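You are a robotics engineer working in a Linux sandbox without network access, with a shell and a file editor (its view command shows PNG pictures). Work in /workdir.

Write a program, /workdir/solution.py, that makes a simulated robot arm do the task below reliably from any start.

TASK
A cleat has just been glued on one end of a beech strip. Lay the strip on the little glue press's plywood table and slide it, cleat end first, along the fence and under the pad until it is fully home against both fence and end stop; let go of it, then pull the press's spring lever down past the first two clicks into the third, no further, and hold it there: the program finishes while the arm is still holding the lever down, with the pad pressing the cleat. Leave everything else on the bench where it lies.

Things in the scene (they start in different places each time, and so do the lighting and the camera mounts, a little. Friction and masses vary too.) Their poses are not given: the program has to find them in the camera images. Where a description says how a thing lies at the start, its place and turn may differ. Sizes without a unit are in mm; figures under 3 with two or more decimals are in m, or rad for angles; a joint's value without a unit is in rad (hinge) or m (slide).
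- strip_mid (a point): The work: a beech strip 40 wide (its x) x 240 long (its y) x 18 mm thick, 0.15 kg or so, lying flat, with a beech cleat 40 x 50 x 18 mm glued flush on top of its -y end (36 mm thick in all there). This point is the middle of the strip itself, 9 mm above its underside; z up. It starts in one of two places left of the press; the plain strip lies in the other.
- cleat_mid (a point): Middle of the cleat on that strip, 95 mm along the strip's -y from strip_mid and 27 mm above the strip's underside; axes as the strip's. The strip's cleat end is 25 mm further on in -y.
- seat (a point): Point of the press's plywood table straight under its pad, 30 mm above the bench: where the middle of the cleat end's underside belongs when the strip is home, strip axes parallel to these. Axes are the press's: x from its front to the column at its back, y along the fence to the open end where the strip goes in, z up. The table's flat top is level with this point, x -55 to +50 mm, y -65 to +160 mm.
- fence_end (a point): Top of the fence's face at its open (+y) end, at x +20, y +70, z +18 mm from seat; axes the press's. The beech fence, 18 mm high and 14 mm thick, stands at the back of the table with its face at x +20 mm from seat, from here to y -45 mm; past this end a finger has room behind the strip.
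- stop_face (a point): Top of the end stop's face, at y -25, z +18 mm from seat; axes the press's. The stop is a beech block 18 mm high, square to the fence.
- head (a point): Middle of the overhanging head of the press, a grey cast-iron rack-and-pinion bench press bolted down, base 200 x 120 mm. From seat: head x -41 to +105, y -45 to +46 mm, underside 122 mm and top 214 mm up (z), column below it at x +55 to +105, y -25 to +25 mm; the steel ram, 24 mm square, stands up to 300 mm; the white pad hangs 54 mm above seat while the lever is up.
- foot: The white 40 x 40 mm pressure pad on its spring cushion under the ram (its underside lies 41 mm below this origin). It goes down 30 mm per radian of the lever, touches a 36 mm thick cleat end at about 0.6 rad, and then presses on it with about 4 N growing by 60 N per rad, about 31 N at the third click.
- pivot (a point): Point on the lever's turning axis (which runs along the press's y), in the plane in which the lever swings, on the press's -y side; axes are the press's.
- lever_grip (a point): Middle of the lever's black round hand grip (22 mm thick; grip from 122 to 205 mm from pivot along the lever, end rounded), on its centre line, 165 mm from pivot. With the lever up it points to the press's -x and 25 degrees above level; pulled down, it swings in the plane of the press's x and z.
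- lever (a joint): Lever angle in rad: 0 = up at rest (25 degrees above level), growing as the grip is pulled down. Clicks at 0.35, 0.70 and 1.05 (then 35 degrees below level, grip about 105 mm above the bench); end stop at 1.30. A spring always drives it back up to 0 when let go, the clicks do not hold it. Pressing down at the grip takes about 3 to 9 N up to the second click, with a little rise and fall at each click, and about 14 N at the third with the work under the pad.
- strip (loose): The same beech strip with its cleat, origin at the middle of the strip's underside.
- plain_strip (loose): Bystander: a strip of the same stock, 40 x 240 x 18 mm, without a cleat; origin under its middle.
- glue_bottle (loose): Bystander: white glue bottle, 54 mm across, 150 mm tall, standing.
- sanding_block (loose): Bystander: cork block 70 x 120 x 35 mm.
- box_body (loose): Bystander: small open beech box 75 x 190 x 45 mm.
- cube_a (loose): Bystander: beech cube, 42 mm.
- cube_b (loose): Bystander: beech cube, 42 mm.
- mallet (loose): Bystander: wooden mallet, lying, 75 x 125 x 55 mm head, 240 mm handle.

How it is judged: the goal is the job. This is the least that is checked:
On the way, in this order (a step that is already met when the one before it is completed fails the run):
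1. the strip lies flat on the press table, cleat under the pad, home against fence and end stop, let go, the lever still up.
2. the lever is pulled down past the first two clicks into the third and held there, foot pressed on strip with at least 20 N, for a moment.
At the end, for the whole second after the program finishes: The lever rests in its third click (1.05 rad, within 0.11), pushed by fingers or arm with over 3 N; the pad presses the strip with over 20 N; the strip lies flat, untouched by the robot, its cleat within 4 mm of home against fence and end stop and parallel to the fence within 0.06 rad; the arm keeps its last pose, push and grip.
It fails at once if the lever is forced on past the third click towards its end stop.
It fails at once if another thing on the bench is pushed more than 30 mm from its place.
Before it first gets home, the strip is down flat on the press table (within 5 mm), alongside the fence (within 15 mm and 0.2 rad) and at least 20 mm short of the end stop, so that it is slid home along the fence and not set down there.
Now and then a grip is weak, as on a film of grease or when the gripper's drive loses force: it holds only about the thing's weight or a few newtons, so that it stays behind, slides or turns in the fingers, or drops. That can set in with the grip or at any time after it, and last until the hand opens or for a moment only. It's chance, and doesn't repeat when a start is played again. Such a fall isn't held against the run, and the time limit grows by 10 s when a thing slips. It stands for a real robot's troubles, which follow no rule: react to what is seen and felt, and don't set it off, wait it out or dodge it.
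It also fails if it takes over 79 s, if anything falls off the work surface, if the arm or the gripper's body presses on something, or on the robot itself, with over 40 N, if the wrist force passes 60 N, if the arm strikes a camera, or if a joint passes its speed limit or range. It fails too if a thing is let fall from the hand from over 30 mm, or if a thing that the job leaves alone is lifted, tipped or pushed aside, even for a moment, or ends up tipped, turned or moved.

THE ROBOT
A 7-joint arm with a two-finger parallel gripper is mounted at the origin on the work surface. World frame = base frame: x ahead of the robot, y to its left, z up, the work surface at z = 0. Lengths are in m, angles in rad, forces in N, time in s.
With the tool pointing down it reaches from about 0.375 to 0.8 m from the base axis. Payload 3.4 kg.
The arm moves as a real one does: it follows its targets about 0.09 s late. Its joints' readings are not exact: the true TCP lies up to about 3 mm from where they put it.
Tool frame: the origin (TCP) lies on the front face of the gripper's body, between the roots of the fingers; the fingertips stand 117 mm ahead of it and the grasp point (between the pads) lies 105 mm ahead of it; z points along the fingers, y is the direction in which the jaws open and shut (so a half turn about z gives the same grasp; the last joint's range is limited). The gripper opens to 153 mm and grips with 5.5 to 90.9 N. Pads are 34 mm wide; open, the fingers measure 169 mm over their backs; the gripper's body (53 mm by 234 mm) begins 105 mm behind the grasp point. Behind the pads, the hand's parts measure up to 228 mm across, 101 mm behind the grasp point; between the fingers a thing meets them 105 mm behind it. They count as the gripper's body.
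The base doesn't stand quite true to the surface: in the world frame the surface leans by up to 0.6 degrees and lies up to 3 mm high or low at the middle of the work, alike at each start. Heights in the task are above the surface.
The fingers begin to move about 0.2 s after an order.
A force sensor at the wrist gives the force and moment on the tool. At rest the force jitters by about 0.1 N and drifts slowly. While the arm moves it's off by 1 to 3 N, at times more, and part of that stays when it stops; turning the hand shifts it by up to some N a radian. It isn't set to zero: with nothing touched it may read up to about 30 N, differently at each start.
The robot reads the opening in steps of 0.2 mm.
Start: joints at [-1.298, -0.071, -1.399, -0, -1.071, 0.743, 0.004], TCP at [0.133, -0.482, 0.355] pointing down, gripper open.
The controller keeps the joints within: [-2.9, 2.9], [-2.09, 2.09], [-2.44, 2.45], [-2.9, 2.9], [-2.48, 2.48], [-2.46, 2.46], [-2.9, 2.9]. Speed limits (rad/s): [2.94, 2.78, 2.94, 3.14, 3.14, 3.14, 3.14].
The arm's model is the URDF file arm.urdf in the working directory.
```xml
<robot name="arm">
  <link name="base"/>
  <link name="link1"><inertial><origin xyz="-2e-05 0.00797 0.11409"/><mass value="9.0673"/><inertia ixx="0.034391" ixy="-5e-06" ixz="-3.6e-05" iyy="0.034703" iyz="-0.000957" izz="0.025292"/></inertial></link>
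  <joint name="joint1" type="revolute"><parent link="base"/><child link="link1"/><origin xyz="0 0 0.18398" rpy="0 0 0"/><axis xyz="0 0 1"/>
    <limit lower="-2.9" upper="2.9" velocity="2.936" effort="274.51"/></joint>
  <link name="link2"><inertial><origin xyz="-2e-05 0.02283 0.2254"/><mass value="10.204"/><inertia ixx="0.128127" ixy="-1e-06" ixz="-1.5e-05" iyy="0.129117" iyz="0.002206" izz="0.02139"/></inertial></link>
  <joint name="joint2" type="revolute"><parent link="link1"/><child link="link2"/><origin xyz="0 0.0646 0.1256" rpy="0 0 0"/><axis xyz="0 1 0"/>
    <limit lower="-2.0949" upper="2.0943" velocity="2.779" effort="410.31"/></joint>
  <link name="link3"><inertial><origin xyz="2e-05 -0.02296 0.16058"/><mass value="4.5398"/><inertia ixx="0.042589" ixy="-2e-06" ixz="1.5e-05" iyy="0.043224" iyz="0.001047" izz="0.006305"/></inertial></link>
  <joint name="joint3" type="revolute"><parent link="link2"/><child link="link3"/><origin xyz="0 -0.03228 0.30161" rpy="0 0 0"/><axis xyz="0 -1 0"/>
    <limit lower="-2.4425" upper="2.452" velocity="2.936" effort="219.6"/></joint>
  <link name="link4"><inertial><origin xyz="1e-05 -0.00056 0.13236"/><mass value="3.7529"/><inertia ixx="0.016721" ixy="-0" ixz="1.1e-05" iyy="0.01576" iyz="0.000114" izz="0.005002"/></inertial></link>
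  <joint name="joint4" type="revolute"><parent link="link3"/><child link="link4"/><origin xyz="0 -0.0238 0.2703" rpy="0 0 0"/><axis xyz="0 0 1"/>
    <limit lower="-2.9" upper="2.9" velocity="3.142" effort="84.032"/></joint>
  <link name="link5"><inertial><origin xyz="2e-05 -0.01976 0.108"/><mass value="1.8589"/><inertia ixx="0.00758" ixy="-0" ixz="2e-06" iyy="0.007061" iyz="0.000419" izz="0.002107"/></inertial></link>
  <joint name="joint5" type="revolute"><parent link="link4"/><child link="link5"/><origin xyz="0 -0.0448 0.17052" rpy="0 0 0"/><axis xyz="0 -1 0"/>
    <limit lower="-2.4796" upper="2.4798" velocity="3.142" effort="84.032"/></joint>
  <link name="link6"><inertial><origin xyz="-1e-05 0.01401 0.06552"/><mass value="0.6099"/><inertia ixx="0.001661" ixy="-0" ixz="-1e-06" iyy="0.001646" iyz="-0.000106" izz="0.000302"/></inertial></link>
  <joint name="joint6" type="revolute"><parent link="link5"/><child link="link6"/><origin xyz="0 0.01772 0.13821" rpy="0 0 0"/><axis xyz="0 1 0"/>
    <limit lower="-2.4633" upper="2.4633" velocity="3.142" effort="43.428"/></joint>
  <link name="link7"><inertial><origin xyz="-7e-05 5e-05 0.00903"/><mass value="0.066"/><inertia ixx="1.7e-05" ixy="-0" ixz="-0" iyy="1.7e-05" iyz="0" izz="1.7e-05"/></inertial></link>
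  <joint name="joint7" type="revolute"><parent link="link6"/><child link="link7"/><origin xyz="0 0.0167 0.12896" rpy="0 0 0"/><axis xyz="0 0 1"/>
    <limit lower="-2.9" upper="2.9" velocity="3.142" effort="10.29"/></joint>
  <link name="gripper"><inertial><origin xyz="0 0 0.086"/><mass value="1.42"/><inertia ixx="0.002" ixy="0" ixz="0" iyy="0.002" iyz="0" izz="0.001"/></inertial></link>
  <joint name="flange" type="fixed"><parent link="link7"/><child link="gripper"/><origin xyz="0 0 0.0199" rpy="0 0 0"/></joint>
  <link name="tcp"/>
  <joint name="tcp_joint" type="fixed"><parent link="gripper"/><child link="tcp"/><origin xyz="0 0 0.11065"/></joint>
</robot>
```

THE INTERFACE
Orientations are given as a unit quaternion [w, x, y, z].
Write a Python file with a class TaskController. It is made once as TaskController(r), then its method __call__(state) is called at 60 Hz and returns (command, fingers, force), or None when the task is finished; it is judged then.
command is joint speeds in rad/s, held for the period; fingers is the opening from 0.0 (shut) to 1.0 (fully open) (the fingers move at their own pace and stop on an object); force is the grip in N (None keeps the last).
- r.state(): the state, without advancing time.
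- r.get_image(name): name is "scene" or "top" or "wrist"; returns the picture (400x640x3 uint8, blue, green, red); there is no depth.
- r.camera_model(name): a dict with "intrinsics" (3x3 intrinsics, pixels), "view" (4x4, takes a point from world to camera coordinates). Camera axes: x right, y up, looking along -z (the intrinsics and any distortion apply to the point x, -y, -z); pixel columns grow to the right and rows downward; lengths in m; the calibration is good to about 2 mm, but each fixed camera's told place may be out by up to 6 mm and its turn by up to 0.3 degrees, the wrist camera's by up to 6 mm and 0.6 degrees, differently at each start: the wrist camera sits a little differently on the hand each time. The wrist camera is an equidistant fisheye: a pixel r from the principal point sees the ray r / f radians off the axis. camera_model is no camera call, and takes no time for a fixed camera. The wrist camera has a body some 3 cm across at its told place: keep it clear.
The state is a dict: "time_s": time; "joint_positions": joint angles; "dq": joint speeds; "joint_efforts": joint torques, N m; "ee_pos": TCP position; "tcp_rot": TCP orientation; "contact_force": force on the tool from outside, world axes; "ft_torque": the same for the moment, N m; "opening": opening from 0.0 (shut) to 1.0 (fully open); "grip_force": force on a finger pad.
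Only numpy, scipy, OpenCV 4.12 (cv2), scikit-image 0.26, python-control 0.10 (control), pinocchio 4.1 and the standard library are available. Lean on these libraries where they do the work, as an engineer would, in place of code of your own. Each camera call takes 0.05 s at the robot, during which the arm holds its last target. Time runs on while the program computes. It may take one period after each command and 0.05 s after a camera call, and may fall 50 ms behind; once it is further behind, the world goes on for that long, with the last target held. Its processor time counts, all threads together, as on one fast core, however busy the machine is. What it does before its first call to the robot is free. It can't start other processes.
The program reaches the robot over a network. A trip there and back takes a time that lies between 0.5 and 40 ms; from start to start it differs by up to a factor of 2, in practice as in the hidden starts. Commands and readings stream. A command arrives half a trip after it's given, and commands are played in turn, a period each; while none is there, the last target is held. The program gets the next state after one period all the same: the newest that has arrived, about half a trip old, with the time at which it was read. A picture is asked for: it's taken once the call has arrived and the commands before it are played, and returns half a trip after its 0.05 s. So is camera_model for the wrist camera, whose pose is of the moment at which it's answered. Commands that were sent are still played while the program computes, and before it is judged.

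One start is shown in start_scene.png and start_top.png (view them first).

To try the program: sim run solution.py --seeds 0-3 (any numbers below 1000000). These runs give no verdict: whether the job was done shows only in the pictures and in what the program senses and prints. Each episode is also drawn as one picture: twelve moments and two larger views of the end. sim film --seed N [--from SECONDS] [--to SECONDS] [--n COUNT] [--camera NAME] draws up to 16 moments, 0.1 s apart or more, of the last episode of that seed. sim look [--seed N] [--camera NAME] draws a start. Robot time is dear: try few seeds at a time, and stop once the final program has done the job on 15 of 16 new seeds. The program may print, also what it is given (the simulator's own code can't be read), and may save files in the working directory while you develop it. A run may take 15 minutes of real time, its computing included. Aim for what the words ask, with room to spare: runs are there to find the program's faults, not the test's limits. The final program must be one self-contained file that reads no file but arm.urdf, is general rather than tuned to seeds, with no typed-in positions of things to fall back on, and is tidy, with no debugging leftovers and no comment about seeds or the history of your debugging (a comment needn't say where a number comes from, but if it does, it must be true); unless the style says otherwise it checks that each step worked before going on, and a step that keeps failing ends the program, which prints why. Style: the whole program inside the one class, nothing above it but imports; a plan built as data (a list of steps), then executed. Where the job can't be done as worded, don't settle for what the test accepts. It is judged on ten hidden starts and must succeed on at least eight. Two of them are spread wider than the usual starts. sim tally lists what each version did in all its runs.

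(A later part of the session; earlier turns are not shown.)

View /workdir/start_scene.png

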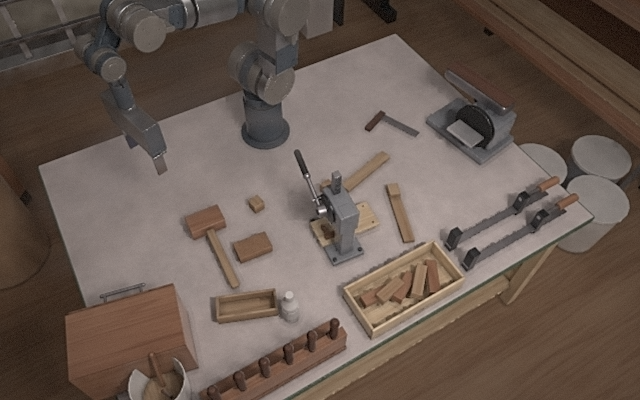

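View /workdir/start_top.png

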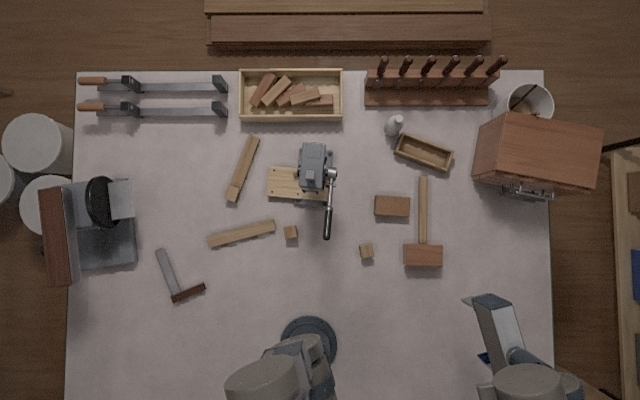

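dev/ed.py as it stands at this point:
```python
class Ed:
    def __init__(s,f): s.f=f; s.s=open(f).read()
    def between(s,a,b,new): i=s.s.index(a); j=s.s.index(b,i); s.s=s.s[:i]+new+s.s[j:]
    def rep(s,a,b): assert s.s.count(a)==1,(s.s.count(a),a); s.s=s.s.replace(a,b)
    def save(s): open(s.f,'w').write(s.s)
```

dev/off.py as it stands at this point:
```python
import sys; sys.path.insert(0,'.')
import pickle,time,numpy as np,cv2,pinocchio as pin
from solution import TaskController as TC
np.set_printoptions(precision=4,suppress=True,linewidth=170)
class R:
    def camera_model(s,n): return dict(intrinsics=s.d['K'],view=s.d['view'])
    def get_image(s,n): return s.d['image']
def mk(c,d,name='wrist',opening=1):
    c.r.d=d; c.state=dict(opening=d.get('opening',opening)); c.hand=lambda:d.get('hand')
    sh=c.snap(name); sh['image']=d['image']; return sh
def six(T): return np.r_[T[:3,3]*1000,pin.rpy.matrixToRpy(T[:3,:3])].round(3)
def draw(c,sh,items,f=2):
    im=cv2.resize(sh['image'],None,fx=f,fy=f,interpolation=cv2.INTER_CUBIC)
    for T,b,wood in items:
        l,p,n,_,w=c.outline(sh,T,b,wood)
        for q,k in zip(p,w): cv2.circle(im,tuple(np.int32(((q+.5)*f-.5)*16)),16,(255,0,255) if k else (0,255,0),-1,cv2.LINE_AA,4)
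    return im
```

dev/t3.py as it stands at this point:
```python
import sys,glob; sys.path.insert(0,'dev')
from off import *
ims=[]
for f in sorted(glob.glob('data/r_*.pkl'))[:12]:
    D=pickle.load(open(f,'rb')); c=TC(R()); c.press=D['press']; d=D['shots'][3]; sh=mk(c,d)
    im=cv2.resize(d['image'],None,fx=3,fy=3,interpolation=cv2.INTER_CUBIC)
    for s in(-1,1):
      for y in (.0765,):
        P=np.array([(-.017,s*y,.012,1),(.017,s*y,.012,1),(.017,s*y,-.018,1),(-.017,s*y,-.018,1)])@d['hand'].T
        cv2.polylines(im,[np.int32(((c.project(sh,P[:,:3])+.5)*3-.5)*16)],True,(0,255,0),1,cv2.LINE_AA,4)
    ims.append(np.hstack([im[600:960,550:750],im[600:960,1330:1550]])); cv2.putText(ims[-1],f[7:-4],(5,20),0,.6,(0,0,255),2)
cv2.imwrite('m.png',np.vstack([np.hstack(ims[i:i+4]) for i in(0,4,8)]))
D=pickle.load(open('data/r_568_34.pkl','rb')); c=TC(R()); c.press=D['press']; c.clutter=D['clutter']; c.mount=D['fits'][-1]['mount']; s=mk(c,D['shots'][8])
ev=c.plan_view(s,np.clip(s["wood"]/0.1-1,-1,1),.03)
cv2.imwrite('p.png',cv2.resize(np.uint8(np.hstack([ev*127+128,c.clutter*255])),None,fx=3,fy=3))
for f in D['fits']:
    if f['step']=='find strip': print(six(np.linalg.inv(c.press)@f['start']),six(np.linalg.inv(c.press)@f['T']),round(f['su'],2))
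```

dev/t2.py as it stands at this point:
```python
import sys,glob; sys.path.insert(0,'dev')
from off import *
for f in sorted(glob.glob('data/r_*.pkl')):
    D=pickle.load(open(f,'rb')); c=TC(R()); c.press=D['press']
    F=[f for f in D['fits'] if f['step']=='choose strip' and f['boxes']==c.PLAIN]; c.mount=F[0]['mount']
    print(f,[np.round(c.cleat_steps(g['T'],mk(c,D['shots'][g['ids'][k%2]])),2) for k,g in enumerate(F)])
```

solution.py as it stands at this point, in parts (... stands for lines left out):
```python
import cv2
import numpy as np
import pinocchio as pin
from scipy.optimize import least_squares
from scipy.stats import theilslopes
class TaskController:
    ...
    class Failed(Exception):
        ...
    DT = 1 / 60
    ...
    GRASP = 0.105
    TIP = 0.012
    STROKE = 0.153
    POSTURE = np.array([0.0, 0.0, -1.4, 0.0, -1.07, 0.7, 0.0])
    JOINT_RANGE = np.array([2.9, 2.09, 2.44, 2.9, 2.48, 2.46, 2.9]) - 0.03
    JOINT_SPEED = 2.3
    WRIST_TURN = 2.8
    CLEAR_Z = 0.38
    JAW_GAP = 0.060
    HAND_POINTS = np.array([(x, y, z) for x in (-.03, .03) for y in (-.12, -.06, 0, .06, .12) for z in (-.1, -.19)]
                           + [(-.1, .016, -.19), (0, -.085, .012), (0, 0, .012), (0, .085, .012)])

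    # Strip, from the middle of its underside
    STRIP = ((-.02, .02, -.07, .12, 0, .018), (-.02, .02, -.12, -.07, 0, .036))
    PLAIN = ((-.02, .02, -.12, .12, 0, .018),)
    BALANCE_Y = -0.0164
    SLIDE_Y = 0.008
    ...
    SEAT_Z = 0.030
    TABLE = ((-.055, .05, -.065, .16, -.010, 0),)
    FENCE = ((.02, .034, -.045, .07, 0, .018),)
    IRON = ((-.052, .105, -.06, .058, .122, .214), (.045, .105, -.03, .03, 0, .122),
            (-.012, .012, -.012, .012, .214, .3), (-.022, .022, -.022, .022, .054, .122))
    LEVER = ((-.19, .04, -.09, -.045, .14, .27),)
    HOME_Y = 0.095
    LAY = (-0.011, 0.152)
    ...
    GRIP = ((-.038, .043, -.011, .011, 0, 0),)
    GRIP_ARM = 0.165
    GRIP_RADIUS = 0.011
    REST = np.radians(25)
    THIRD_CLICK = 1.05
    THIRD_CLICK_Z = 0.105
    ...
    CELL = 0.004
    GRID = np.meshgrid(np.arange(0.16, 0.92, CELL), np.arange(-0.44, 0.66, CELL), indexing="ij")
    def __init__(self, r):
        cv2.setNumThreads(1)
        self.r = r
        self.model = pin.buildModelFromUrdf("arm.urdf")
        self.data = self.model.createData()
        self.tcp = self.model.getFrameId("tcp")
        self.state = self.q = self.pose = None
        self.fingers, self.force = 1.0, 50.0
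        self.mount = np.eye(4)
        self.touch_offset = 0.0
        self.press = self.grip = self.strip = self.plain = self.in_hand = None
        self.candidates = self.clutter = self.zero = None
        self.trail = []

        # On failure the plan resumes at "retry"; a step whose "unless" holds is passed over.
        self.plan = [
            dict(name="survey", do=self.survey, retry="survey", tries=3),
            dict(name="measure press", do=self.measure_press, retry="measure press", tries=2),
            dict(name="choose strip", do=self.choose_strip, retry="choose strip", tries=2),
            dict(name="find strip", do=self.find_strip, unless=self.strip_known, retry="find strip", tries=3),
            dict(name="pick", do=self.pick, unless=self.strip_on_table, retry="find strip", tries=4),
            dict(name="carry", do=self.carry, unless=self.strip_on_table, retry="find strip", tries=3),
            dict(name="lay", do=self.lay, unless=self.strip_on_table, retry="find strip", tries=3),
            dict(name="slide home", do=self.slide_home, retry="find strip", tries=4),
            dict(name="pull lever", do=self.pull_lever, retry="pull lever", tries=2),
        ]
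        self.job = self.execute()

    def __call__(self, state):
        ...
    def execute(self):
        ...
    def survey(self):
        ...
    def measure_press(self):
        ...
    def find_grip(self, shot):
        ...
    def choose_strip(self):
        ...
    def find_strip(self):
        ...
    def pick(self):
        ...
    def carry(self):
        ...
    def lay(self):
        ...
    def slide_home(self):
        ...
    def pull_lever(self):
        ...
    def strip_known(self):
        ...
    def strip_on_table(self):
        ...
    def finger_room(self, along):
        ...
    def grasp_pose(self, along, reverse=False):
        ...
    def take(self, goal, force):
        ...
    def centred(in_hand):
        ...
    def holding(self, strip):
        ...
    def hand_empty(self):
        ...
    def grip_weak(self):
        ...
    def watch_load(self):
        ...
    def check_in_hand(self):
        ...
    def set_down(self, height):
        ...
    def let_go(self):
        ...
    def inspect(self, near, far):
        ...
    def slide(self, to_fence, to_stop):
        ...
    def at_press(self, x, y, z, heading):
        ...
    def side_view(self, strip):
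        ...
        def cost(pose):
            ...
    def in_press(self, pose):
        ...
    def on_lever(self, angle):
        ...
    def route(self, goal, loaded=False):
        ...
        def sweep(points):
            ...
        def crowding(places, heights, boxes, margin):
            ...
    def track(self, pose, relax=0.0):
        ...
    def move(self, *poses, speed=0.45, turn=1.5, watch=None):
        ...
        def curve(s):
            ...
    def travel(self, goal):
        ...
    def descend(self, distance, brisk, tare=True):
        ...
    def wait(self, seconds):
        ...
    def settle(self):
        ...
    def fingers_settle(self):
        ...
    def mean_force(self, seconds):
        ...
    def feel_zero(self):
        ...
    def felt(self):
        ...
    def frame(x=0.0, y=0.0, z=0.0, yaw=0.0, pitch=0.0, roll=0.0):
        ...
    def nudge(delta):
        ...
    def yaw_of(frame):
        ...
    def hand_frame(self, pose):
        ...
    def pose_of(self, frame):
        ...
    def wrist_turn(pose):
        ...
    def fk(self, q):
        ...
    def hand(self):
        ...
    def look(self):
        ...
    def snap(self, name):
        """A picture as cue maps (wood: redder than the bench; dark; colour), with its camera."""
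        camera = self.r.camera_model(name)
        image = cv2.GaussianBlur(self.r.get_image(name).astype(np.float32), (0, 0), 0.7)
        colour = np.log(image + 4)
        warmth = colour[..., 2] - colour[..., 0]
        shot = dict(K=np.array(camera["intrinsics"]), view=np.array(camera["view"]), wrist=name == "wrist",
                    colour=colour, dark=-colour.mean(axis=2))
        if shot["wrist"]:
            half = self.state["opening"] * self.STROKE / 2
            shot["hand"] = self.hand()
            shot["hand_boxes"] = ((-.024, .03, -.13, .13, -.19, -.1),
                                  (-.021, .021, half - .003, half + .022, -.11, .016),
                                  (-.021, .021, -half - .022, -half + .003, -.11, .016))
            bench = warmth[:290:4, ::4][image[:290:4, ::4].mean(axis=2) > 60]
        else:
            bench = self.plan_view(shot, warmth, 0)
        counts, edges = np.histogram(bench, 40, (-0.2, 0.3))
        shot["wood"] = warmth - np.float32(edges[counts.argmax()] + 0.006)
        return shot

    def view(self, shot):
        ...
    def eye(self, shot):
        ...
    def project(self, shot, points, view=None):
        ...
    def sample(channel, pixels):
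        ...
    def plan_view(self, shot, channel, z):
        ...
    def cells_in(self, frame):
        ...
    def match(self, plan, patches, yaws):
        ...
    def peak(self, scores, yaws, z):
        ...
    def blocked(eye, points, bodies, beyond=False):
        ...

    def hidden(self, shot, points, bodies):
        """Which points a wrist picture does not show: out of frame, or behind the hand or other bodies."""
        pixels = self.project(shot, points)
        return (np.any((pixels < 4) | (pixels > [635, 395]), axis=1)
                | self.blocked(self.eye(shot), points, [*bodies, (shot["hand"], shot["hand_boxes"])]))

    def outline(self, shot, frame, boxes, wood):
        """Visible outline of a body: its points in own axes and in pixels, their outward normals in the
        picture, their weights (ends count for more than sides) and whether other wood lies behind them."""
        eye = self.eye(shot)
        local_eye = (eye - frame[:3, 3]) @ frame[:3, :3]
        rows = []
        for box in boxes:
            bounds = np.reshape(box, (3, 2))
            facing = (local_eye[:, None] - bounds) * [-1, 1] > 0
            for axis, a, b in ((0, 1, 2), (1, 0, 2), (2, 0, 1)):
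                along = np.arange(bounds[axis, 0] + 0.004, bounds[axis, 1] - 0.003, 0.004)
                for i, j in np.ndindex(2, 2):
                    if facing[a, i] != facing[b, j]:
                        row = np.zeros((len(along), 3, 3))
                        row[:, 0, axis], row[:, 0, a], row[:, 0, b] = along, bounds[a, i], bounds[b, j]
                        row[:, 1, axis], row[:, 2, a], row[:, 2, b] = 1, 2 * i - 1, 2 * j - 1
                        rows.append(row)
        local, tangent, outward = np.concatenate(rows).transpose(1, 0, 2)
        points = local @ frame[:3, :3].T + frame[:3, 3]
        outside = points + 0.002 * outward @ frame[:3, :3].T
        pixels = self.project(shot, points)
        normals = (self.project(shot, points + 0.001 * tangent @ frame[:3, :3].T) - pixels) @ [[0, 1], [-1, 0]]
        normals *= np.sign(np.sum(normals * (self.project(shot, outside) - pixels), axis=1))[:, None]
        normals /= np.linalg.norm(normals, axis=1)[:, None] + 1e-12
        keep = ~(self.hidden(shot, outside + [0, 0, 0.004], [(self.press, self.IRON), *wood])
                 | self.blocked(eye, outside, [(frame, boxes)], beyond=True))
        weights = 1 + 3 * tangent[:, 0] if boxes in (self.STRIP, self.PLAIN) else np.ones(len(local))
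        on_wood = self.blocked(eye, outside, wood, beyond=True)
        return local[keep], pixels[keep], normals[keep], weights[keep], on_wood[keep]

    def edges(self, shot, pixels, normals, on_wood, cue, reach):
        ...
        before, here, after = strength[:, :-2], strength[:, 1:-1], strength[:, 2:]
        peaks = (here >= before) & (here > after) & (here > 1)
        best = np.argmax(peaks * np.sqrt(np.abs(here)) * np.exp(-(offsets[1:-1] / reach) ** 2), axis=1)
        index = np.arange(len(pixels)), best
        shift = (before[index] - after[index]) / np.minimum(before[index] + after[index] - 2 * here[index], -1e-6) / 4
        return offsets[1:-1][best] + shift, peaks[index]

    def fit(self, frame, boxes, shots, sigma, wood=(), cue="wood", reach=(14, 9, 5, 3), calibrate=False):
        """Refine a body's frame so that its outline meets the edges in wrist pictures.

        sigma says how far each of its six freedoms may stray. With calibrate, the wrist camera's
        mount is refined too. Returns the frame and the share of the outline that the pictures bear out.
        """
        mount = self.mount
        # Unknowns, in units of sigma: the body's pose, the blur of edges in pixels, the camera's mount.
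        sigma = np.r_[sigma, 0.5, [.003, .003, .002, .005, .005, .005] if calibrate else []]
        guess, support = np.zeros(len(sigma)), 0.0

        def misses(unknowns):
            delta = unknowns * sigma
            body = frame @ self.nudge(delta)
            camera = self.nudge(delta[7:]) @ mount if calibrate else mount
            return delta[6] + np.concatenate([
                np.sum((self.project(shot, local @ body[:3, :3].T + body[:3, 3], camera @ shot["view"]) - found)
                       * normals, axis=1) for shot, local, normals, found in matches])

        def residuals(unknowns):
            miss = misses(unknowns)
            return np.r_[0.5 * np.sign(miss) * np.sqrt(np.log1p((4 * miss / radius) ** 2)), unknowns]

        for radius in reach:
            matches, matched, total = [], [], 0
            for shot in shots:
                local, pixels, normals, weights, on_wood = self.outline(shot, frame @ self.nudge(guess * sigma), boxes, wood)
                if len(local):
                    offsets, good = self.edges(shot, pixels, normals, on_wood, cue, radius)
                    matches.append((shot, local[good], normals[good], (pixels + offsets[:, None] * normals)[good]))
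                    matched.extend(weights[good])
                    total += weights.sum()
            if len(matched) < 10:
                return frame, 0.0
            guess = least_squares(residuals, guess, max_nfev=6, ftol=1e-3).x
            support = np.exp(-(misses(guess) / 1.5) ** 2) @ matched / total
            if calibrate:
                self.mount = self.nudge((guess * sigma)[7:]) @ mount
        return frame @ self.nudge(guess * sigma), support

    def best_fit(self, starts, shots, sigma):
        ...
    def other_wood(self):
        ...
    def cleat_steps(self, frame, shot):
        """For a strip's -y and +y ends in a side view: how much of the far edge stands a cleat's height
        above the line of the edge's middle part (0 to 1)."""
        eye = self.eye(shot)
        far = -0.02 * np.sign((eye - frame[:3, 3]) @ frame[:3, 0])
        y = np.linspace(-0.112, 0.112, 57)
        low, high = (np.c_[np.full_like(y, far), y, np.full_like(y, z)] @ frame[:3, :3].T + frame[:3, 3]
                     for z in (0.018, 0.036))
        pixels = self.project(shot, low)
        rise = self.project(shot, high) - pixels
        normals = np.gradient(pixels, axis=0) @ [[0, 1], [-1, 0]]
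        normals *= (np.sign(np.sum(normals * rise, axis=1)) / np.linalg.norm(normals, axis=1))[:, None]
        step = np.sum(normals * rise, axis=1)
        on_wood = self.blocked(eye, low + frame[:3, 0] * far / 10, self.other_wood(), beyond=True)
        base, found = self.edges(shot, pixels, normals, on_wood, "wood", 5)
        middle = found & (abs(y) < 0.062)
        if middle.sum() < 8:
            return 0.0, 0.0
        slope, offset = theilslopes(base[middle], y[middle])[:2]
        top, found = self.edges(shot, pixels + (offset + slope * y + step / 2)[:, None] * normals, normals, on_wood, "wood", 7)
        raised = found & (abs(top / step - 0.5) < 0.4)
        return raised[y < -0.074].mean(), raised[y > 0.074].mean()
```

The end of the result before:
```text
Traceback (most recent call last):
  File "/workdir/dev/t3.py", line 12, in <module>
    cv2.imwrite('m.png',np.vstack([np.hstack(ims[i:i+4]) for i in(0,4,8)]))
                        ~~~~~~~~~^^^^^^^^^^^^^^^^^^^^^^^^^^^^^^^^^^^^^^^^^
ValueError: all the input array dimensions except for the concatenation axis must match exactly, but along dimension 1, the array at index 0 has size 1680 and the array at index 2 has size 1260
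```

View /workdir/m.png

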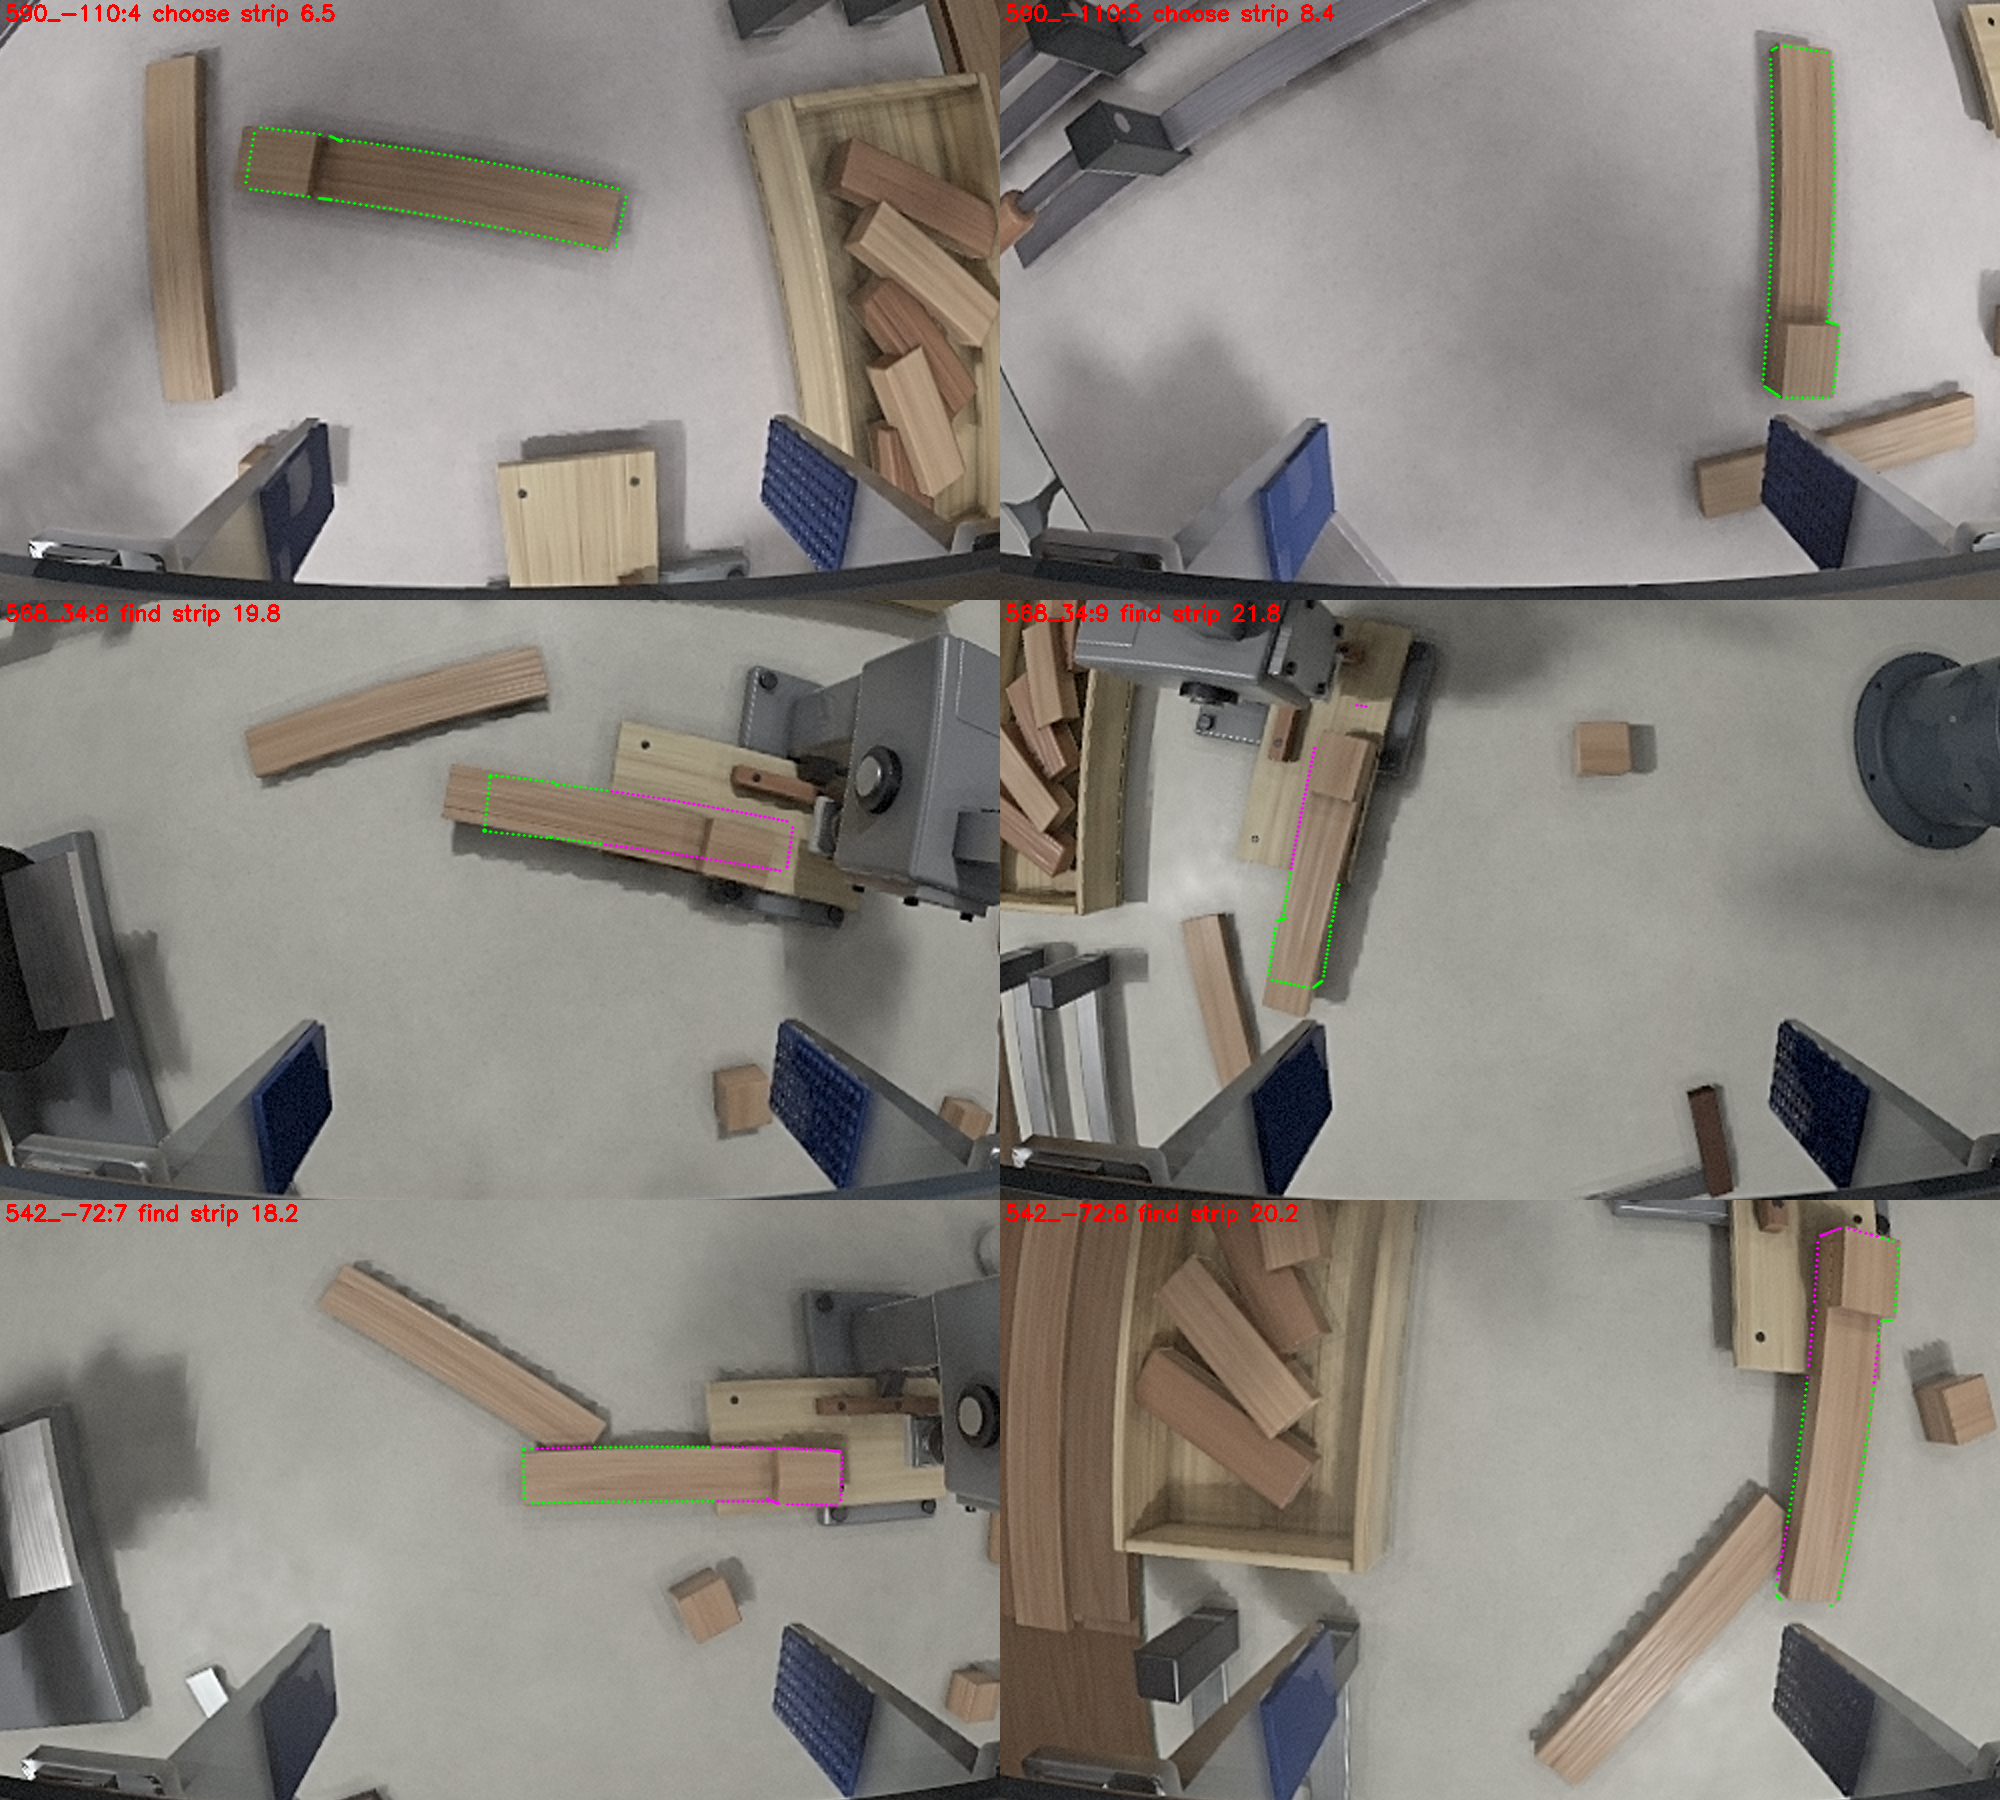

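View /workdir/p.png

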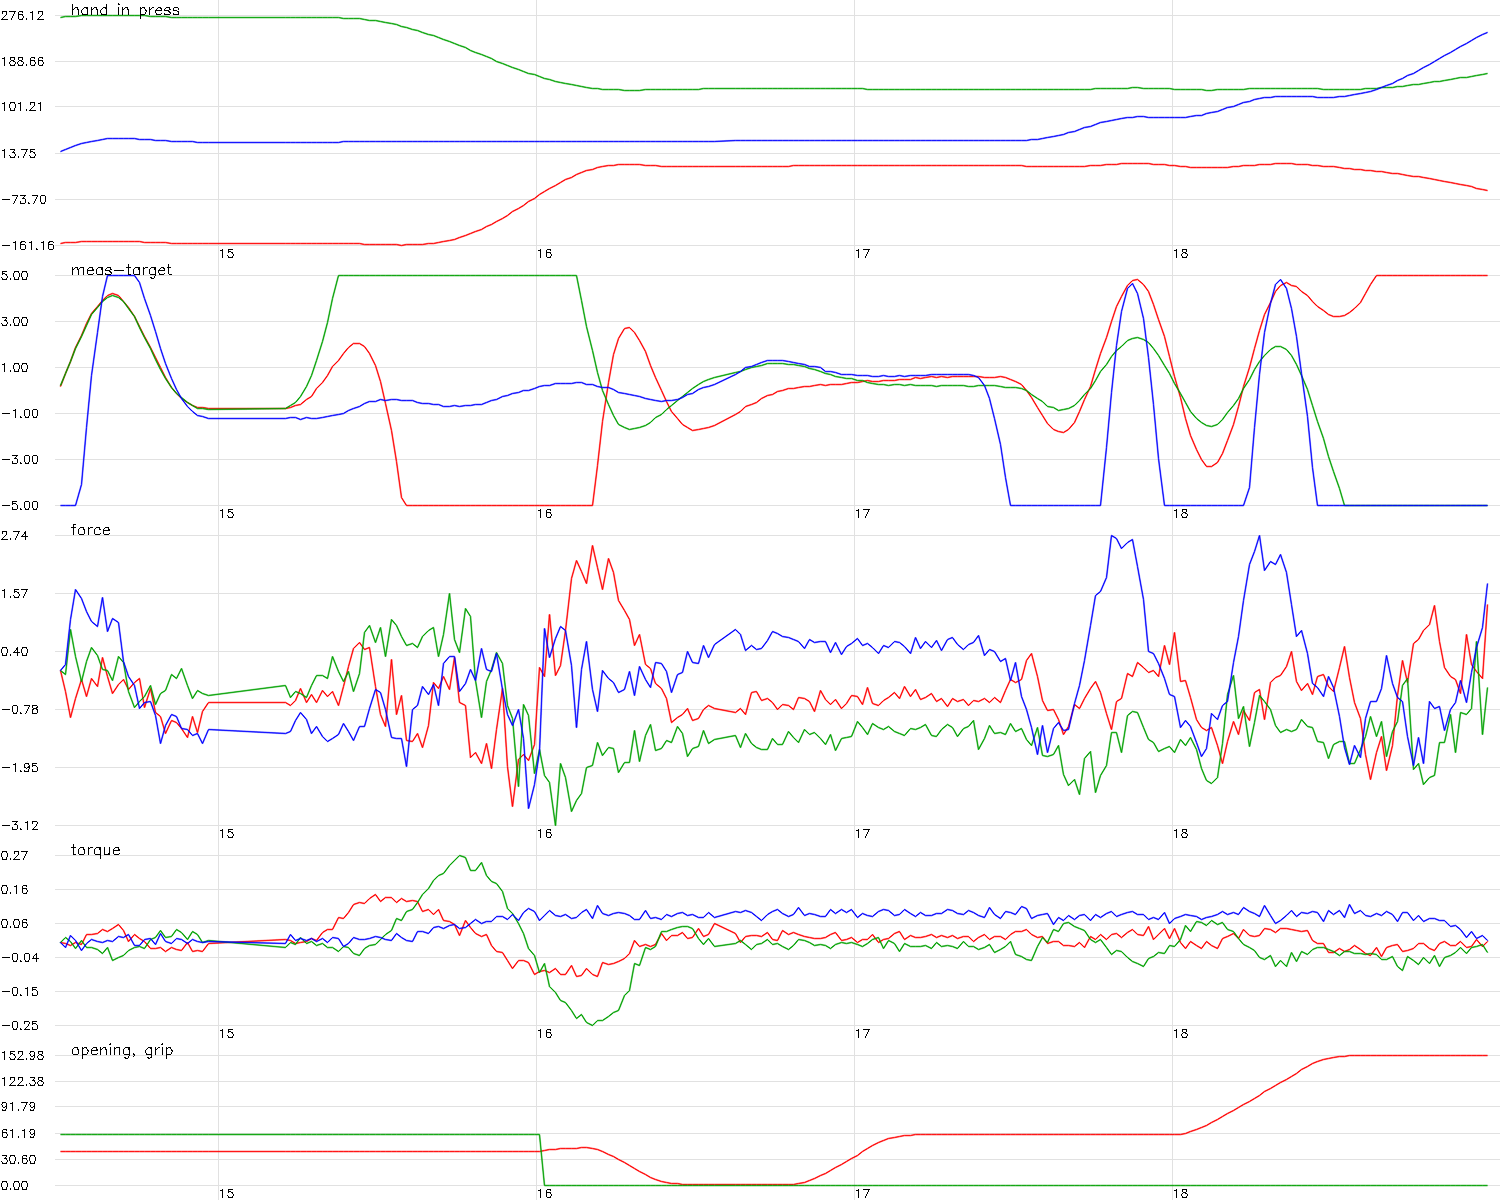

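```bash
cd /workdir; sed -i "s/^cv2.imwrite('m.png',np.vstack/ims.append(0*ims[0])\n&/" dev/t3.py; python3 dev/t3.py | head -8
```

```text
[  1.079 100.264 -26.145   0.001   0.      0.262] [ 10.765  89.86  -20.251   0.042  -0.003   0.336] 0.19
[  1.085 100.248  -6.145   0.001   0.      0.262] [  3.492  96.657 -15.071   0.032   0.001   0.283] 0.24
[ -6.687 129.242 -26.119   0.001   0.      0.262] [ -1.907 120.003 -18.801   0.028  -0.002   0.213] 0.21
[ -6.681 129.225  -6.119   0.001   0.      0.262] [ -5.019 134.85  -14.609   0.02    0.006   0.22 ] 0.3
[  1.079 100.264 -26.145  -0.001  -0.     -2.88 ] [-10.042  85.906 -14.21   -0.011   0.017  -2.986] 0.34
[  1.085 100.248  -6.145  -0.001  -0.     -2.88 ] [  5.359  89.301 -17.292  -0.033   0.018  -2.854] 0.27
[ -6.687 129.242 -26.119  -0.001  -0.     -2.88 ] [-20.124 131.118 -15.788  -0.046   0.014  -3.09 ] 0.38
[ -6.681 129.225  -6.119  -0.001  -0.     -2.88 ] [  0.31  111.947 -20.782  -0.016   0.005  -2.907] 0.28
```

View /workdir/m.png

View /workdir/p.png

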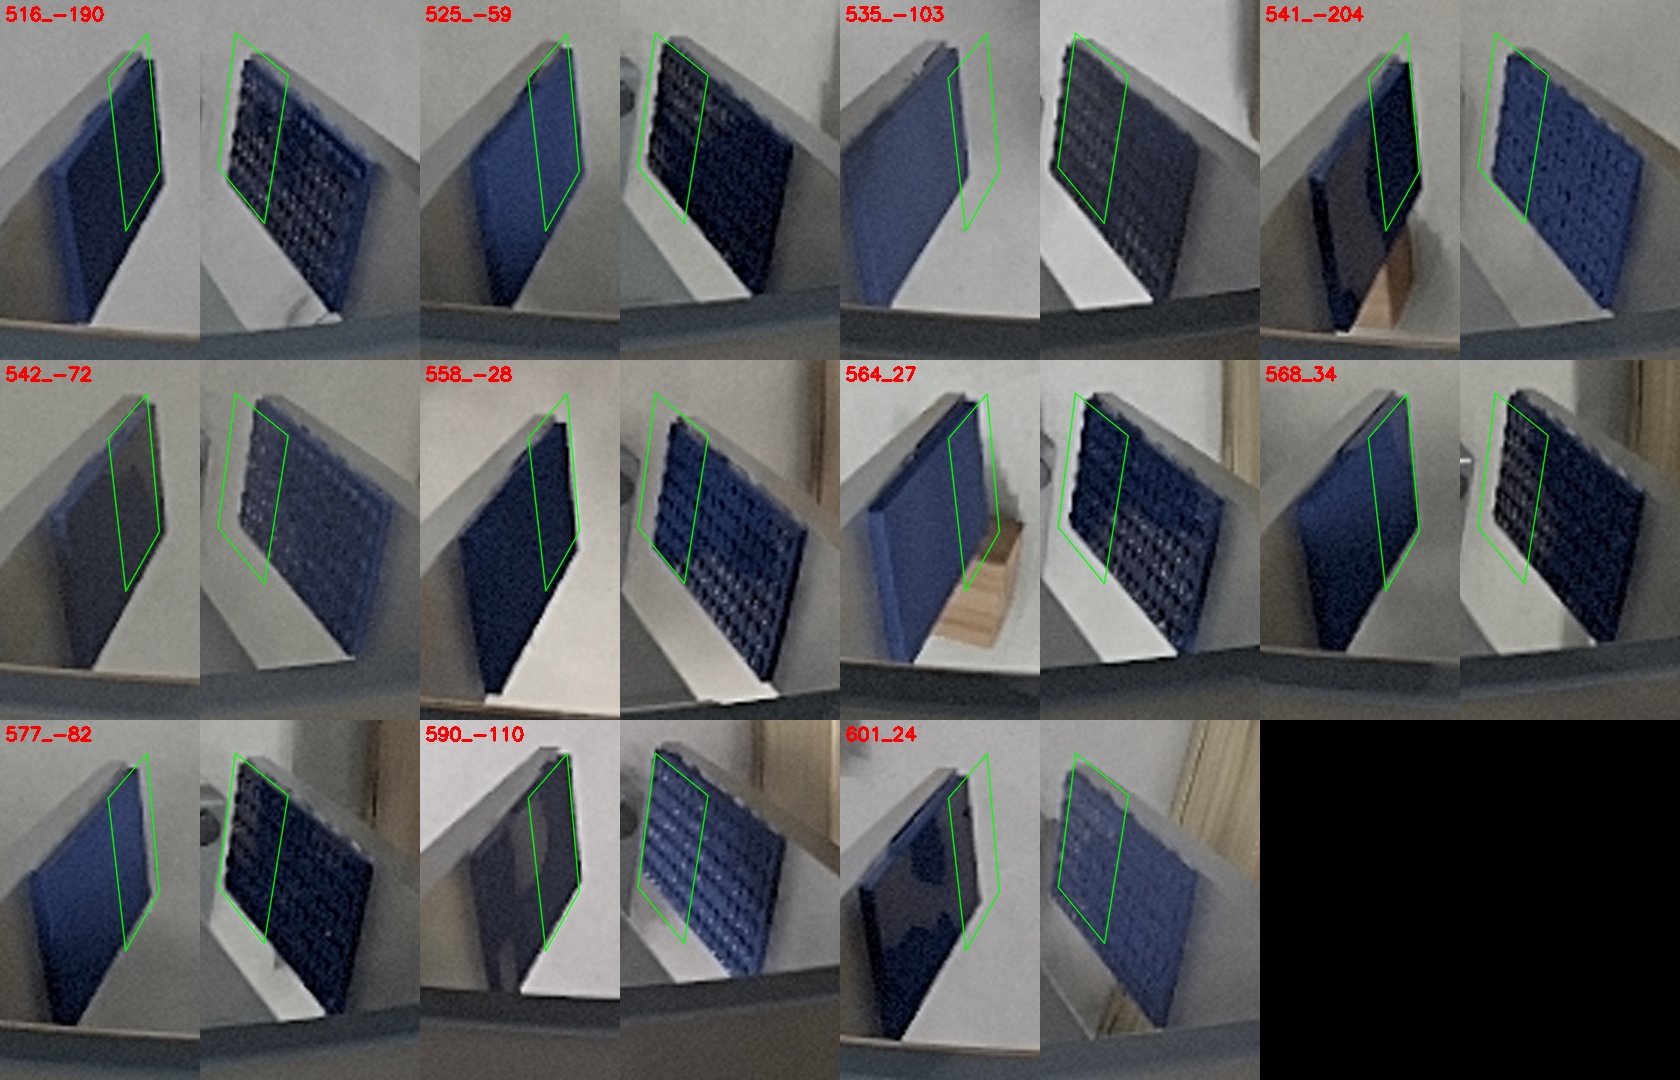

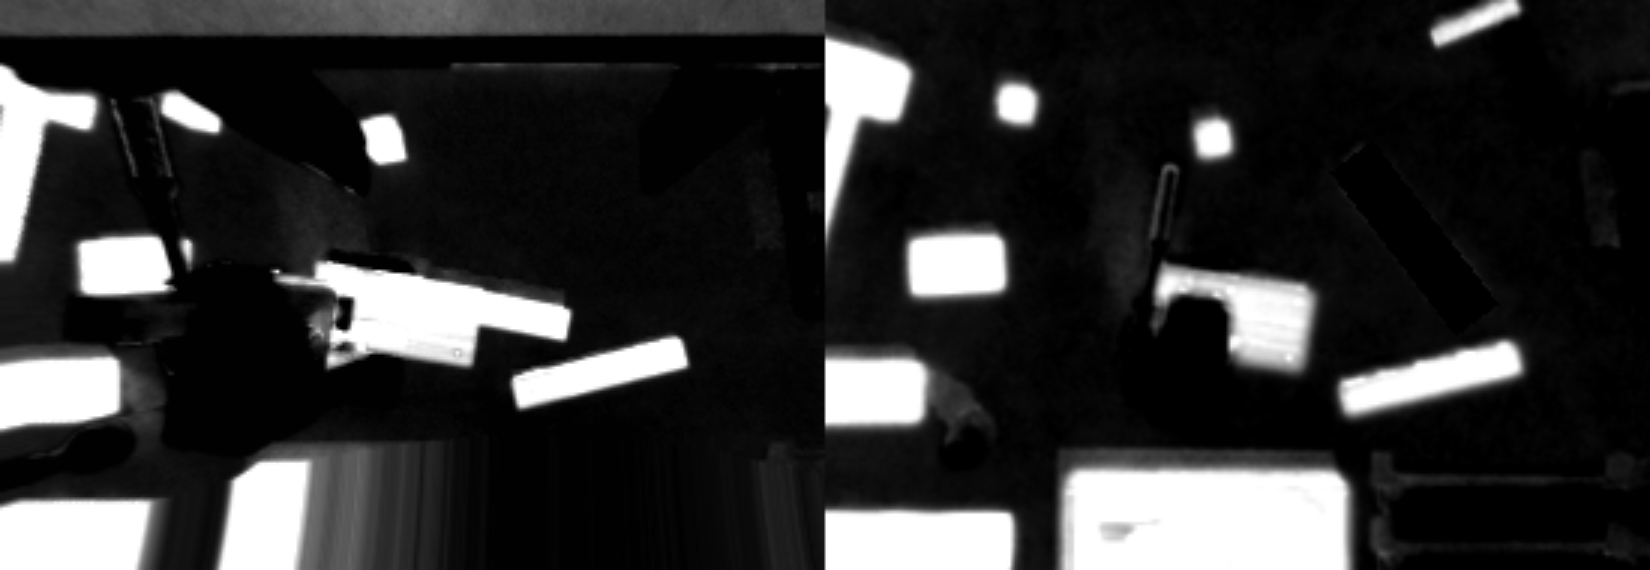

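```bash
cd /workdir; python3 - <<'E'
import sys; sys.path.insert(0,'dev')
from ed import Ed
e=Ed('solution.py')
e.rep("    JAW_GAP = 0.060\n","    JAW_GAP = 0.060\n    PAD_CORNER = (0.017, 0.009)\n")
e.between("        def misses(unknowns):","        def residuals",'''        def misses(unknowns):
            delta = unknowns * sigma
            body = frame @ self.nudge(delta)
            camera = self.nudge(delta[7:]) @ mount if calibrate else mount
            seen = [(shot, local @ body[:3, :3].T + body[:3, 3], normals, found + -delta[6] * normals)
                    for shot, local, normals, found in matches]
            return np.concatenate([np.sum((self.project(shot, points, camera @ shot["view"]) - found) * normals, axis=1)
                                   for shot, points, normals, found in seen + pads])

'''.replace("+ -","- "))
e.rep("            guess = least_squares(","            pads = [self.pad_edges(shot, radius) for shot in shots if calibrate]\n            guess = least_squares(")
e.rep("np.exp(-(misses(guess) / 1.5) ** 2) @ matched","np.exp(-(misses(guess)[:len(matched)] / 1.5) ** 2) @ matched")
e.rep("mount is refined too.","mount is refined too, helped by the finger pads.")
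e.rep("[.003, .003, .002, .005, .005, .005]","[.003, .003, .003, .005, .005, .005]")
e.rep("    def fit(self",'''    def pad_edges(self, shot, reach):
        """Points on the tip and far edges of the finger pads, their normals, and where the picture has them."""
        x, z = self.PAD_CORNER
        rim = [(along, z, 1, 0, 0, 1) for along in np.linspace(-0.01, 0.012, 8)]
        rim += [(x, z - back, 0, 1, 1, 0) for back in np.linspace(0.005, 0.035, 8)]
        rows = np.array([[(x, side * shot["half"], z), (tx, 0, tz), (ox, 0, oz)]
                         for side in (-1, 1) for x, z, tx, tz, ox, oz in rim])
        points, tangent, outward = (rows @ shot["hand"][:3, :3].T).transpose(1, 0, 2)
        points = points + shot["hand"][:3, 3]
        pixels, normals = self.edge_normals(shot, points, tangent, outward)
        offsets, good = self.edges(shot, pixels, normals, np.zeros(len(pixels), bool), "dark", reach)
        return shot, points[good], normals[good], (pixels + offsets[:, None] * normals)[good]

    def fit(self''')
e.between("        pixels = self.project(shot, points)\n        normals = (","        keep = ~(",'''        pixels, normals = self.edge_normals(shot, points, tangent @ frame[:3, :3].T, outside - points)
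''')
e.rep("    def outline(self",'''    def edge_normals(self, shot, points, tangent, outward):
        """Pixels of points on edges, and the edges' unit normals in the picture, towards the outward side."""
        pixels = self.project(shot, points)
        along, out = (self.project(shot, points + 0.001 * way) - pixels for way in (tangent, outward))
        normals = along @ [[0, 1], [-1, 0]]
        scale = np.sign(np.sum(normals * out, axis=1)) / (np.linalg.norm(normals, axis=1) + 1e-12)
        return pixels, normals * scale[:, None]

    def outline(self''')
e.between("        pixels = self.project(shot, low)","        on_wood = self.blocked(eye, low",'''        pixels, normals = self.edge_normals(shot, low, frame[:3, 1], frame[:3, 2])
        step = np.sum(normals * (self.project(shot, high) - pixels), axis=1)
''')
e.rep('            half = self.state["opening"] * self.STROKE / 2\n','            half = shot["half"] = self.state["opening"] * self.STROKE / 2\n')
e.save()
E
cat > dev/t4.py <<'E'
import sys,glob; sys.path.insert(0,'dev')
from off import *
Ds=[(f,pickle.load(open(f,'rb'))) for f in sorted(glob.glob('data/r_*.pkl'))]
for pc in (None,(.017,.012),(.017,.009),(.017,.007)):
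  print(pc); A=[]
  for f,D in Ds:
    c=TC(R()); F=D['fits']; c.press=F[0]['start']
    if pc: c.PAD_CORNER=pc
    else: c.pad_edges=lambda s,r:(s,np.zeros((0,3)),np.zeros((0,2)),np.zeros((0,2)))
    S=[mk(c,D['shots'][i]) for i in F[0]['ids']]
    c.press,su=c.fit(c.press,c.TABLE,S,F[0]['sigma'],calibrate=True); c.find_grip(S[0])
    g=max([g for g in F if g['step']=='choose strip' and g['boxes']==c.STRIP][-4:],key=lambda g:g['su'])
    T,s2=c.fit(g['T'],c.STRIP,[mk(c,D['shots'][i]) for i in g['ids']],g['sigma'])
    h=[h for h in F if h['step']=='pick'][0]; H,s3=c.fit(h['start'],c.STRIP,[mk(c,D['shots'][h['ids'][0]])],h['sigma'])
    L=D['L']; t=D['shots'][h['ids'][0]]['t']; k=np.argmin(L[L[:,0]<t,9]); zt=L[k,9]-.012-(.004 if abs(L[k,5])>.1 else 0)
    sl=[d['t'] for d in D['shots'] if d['step']=='slide home']; M=L[(L[:,0]<sl[0])&(L[:,0]>sl[0]-12)]; zp=M[:,9].min()-.012
    sh=six(np.linalg.inv(h['start']@np.linalg.inv(g['T'])@T)@H)
    A.append(np.r_[su,s2,(zt-T[2,3])*1e3,(zp-c.press[2,3])*1e3,sh[:4],six(c.mount)[:3],six(np.linalg.inv(c.press)@c.grip)[:2]])
    if pc==(.017,.009): print(f[7:],A[-1].round(2))
  print('mean',np.mean(A,0).round(2)); print('std ',np.std(A,0).round(2))
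E
python3 dev/t4.py
```

```text
None
mean [   0.87    0.85   -1.     -4.03   -0.2    -0.16    0.78   -0.     -0.54   -1.28    0.03 -137.11  -60.09]
std  [0.03 0.07 4.01 1.42 1.12 2.67 1.93 0.03 1.83 1.33 0.85 1.29 1.81]
(0.017, 0.012)
mean [   0.86    0.87    0.81   -1.81    0.12   -2.24    1.25   -0.01   -0.58    1.23    4.41 -137.87  -59.29]
std  [0.04 0.06 3.31 1.33 1.64 2.27 3.1  0.03 2.26 2.11 2.39 1.09 1.47]
(0.017, 0.009)
516_-190.pkl [   0.85    0.91   -2.75   -2.38   -0.82   -1.66   -1.81   -0.      0.43   -0.79   -0.97 -138.57  -60.41]
525_-59.pkl [   0.91    0.92   -1.21   -2.37   -1.21   -4.02   -1.83    0.01    0.85    1.15   -1.24 -140.14  -57.43]
535_-103.pkl [   0.88    0.79   -5.84   -2.34    2.71   -3.34   -1.82    0.03   -4.79    3.58    4.15 -138.43  -60.68]
541_-204.pkl [   0.86    0.91   -3.33   -5.32    0.92   -2.49   -2.58    0.04    2.14   -0.75    1.8  -137.56  -59.35]
542_-72.pkl [   0.81    0.85    1.73   -4.27   -0.48   -3.81    4.58    0.02    1.87    1.53    2.34 -137.74  -60.61]
558_-28.pkl [   0.82    0.86   -5.63   -6.83    0.02    4.23    0.33    0.03    1.54   -0.96    4.12 -137.53  -56.46]
564_27.pkl [   0.79    0.9    -1.38   -4.8     2.67   -0.12    0.84   -0.03   -0.1     3.55    4.9  -137.48  -59.84]
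568_34.pkl [   0.91    0.9    -2.84   -3.09   -2.25   -2.98    3.56   -0.03   -0.4     4.53    2.68 -140.23  -58.31]
577_-82.pkl [   0.91    0.76   -2.91   -3.71    1.16   -2.87    0.92   -0.03   -2.22    3.2     2.02 -137.92  -57.98]
590_-110.pkl [   0.84    0.83    5.3    -3.61   -1.1    -2.51   -7.03   -0.02   -0.68    5.05   -2.99 -137.17  -60.9 ]
601_24.pkl [   0.84    0.93    0.67   -5.12   -0.8    -2.17    2.48    0.01   -4.47    0.7     0.96 -136.76  -60.58]
mean [   0.86    0.87   -1.65   -3.98    0.08   -1.98   -0.22    0.     -0.53    1.89    1.62 -138.14  -59.32]
std  [0.04 0.05 3.1  1.37 1.53 2.21 3.12 0.03 2.27 2.1  2.37 1.08 1.47]
(0.017, 0.007)
mean [   0.86    0.87   -3.29   -5.41    0.04   -1.8    -1.22    0.01   -0.51    2.34   -0.25 -138.27  -59.3 ]
std  [0.04 0.05 2.97 1.38 1.48 2.17 3.17 0.02 2.27 2.1  2.37 0.98 1.48]
```

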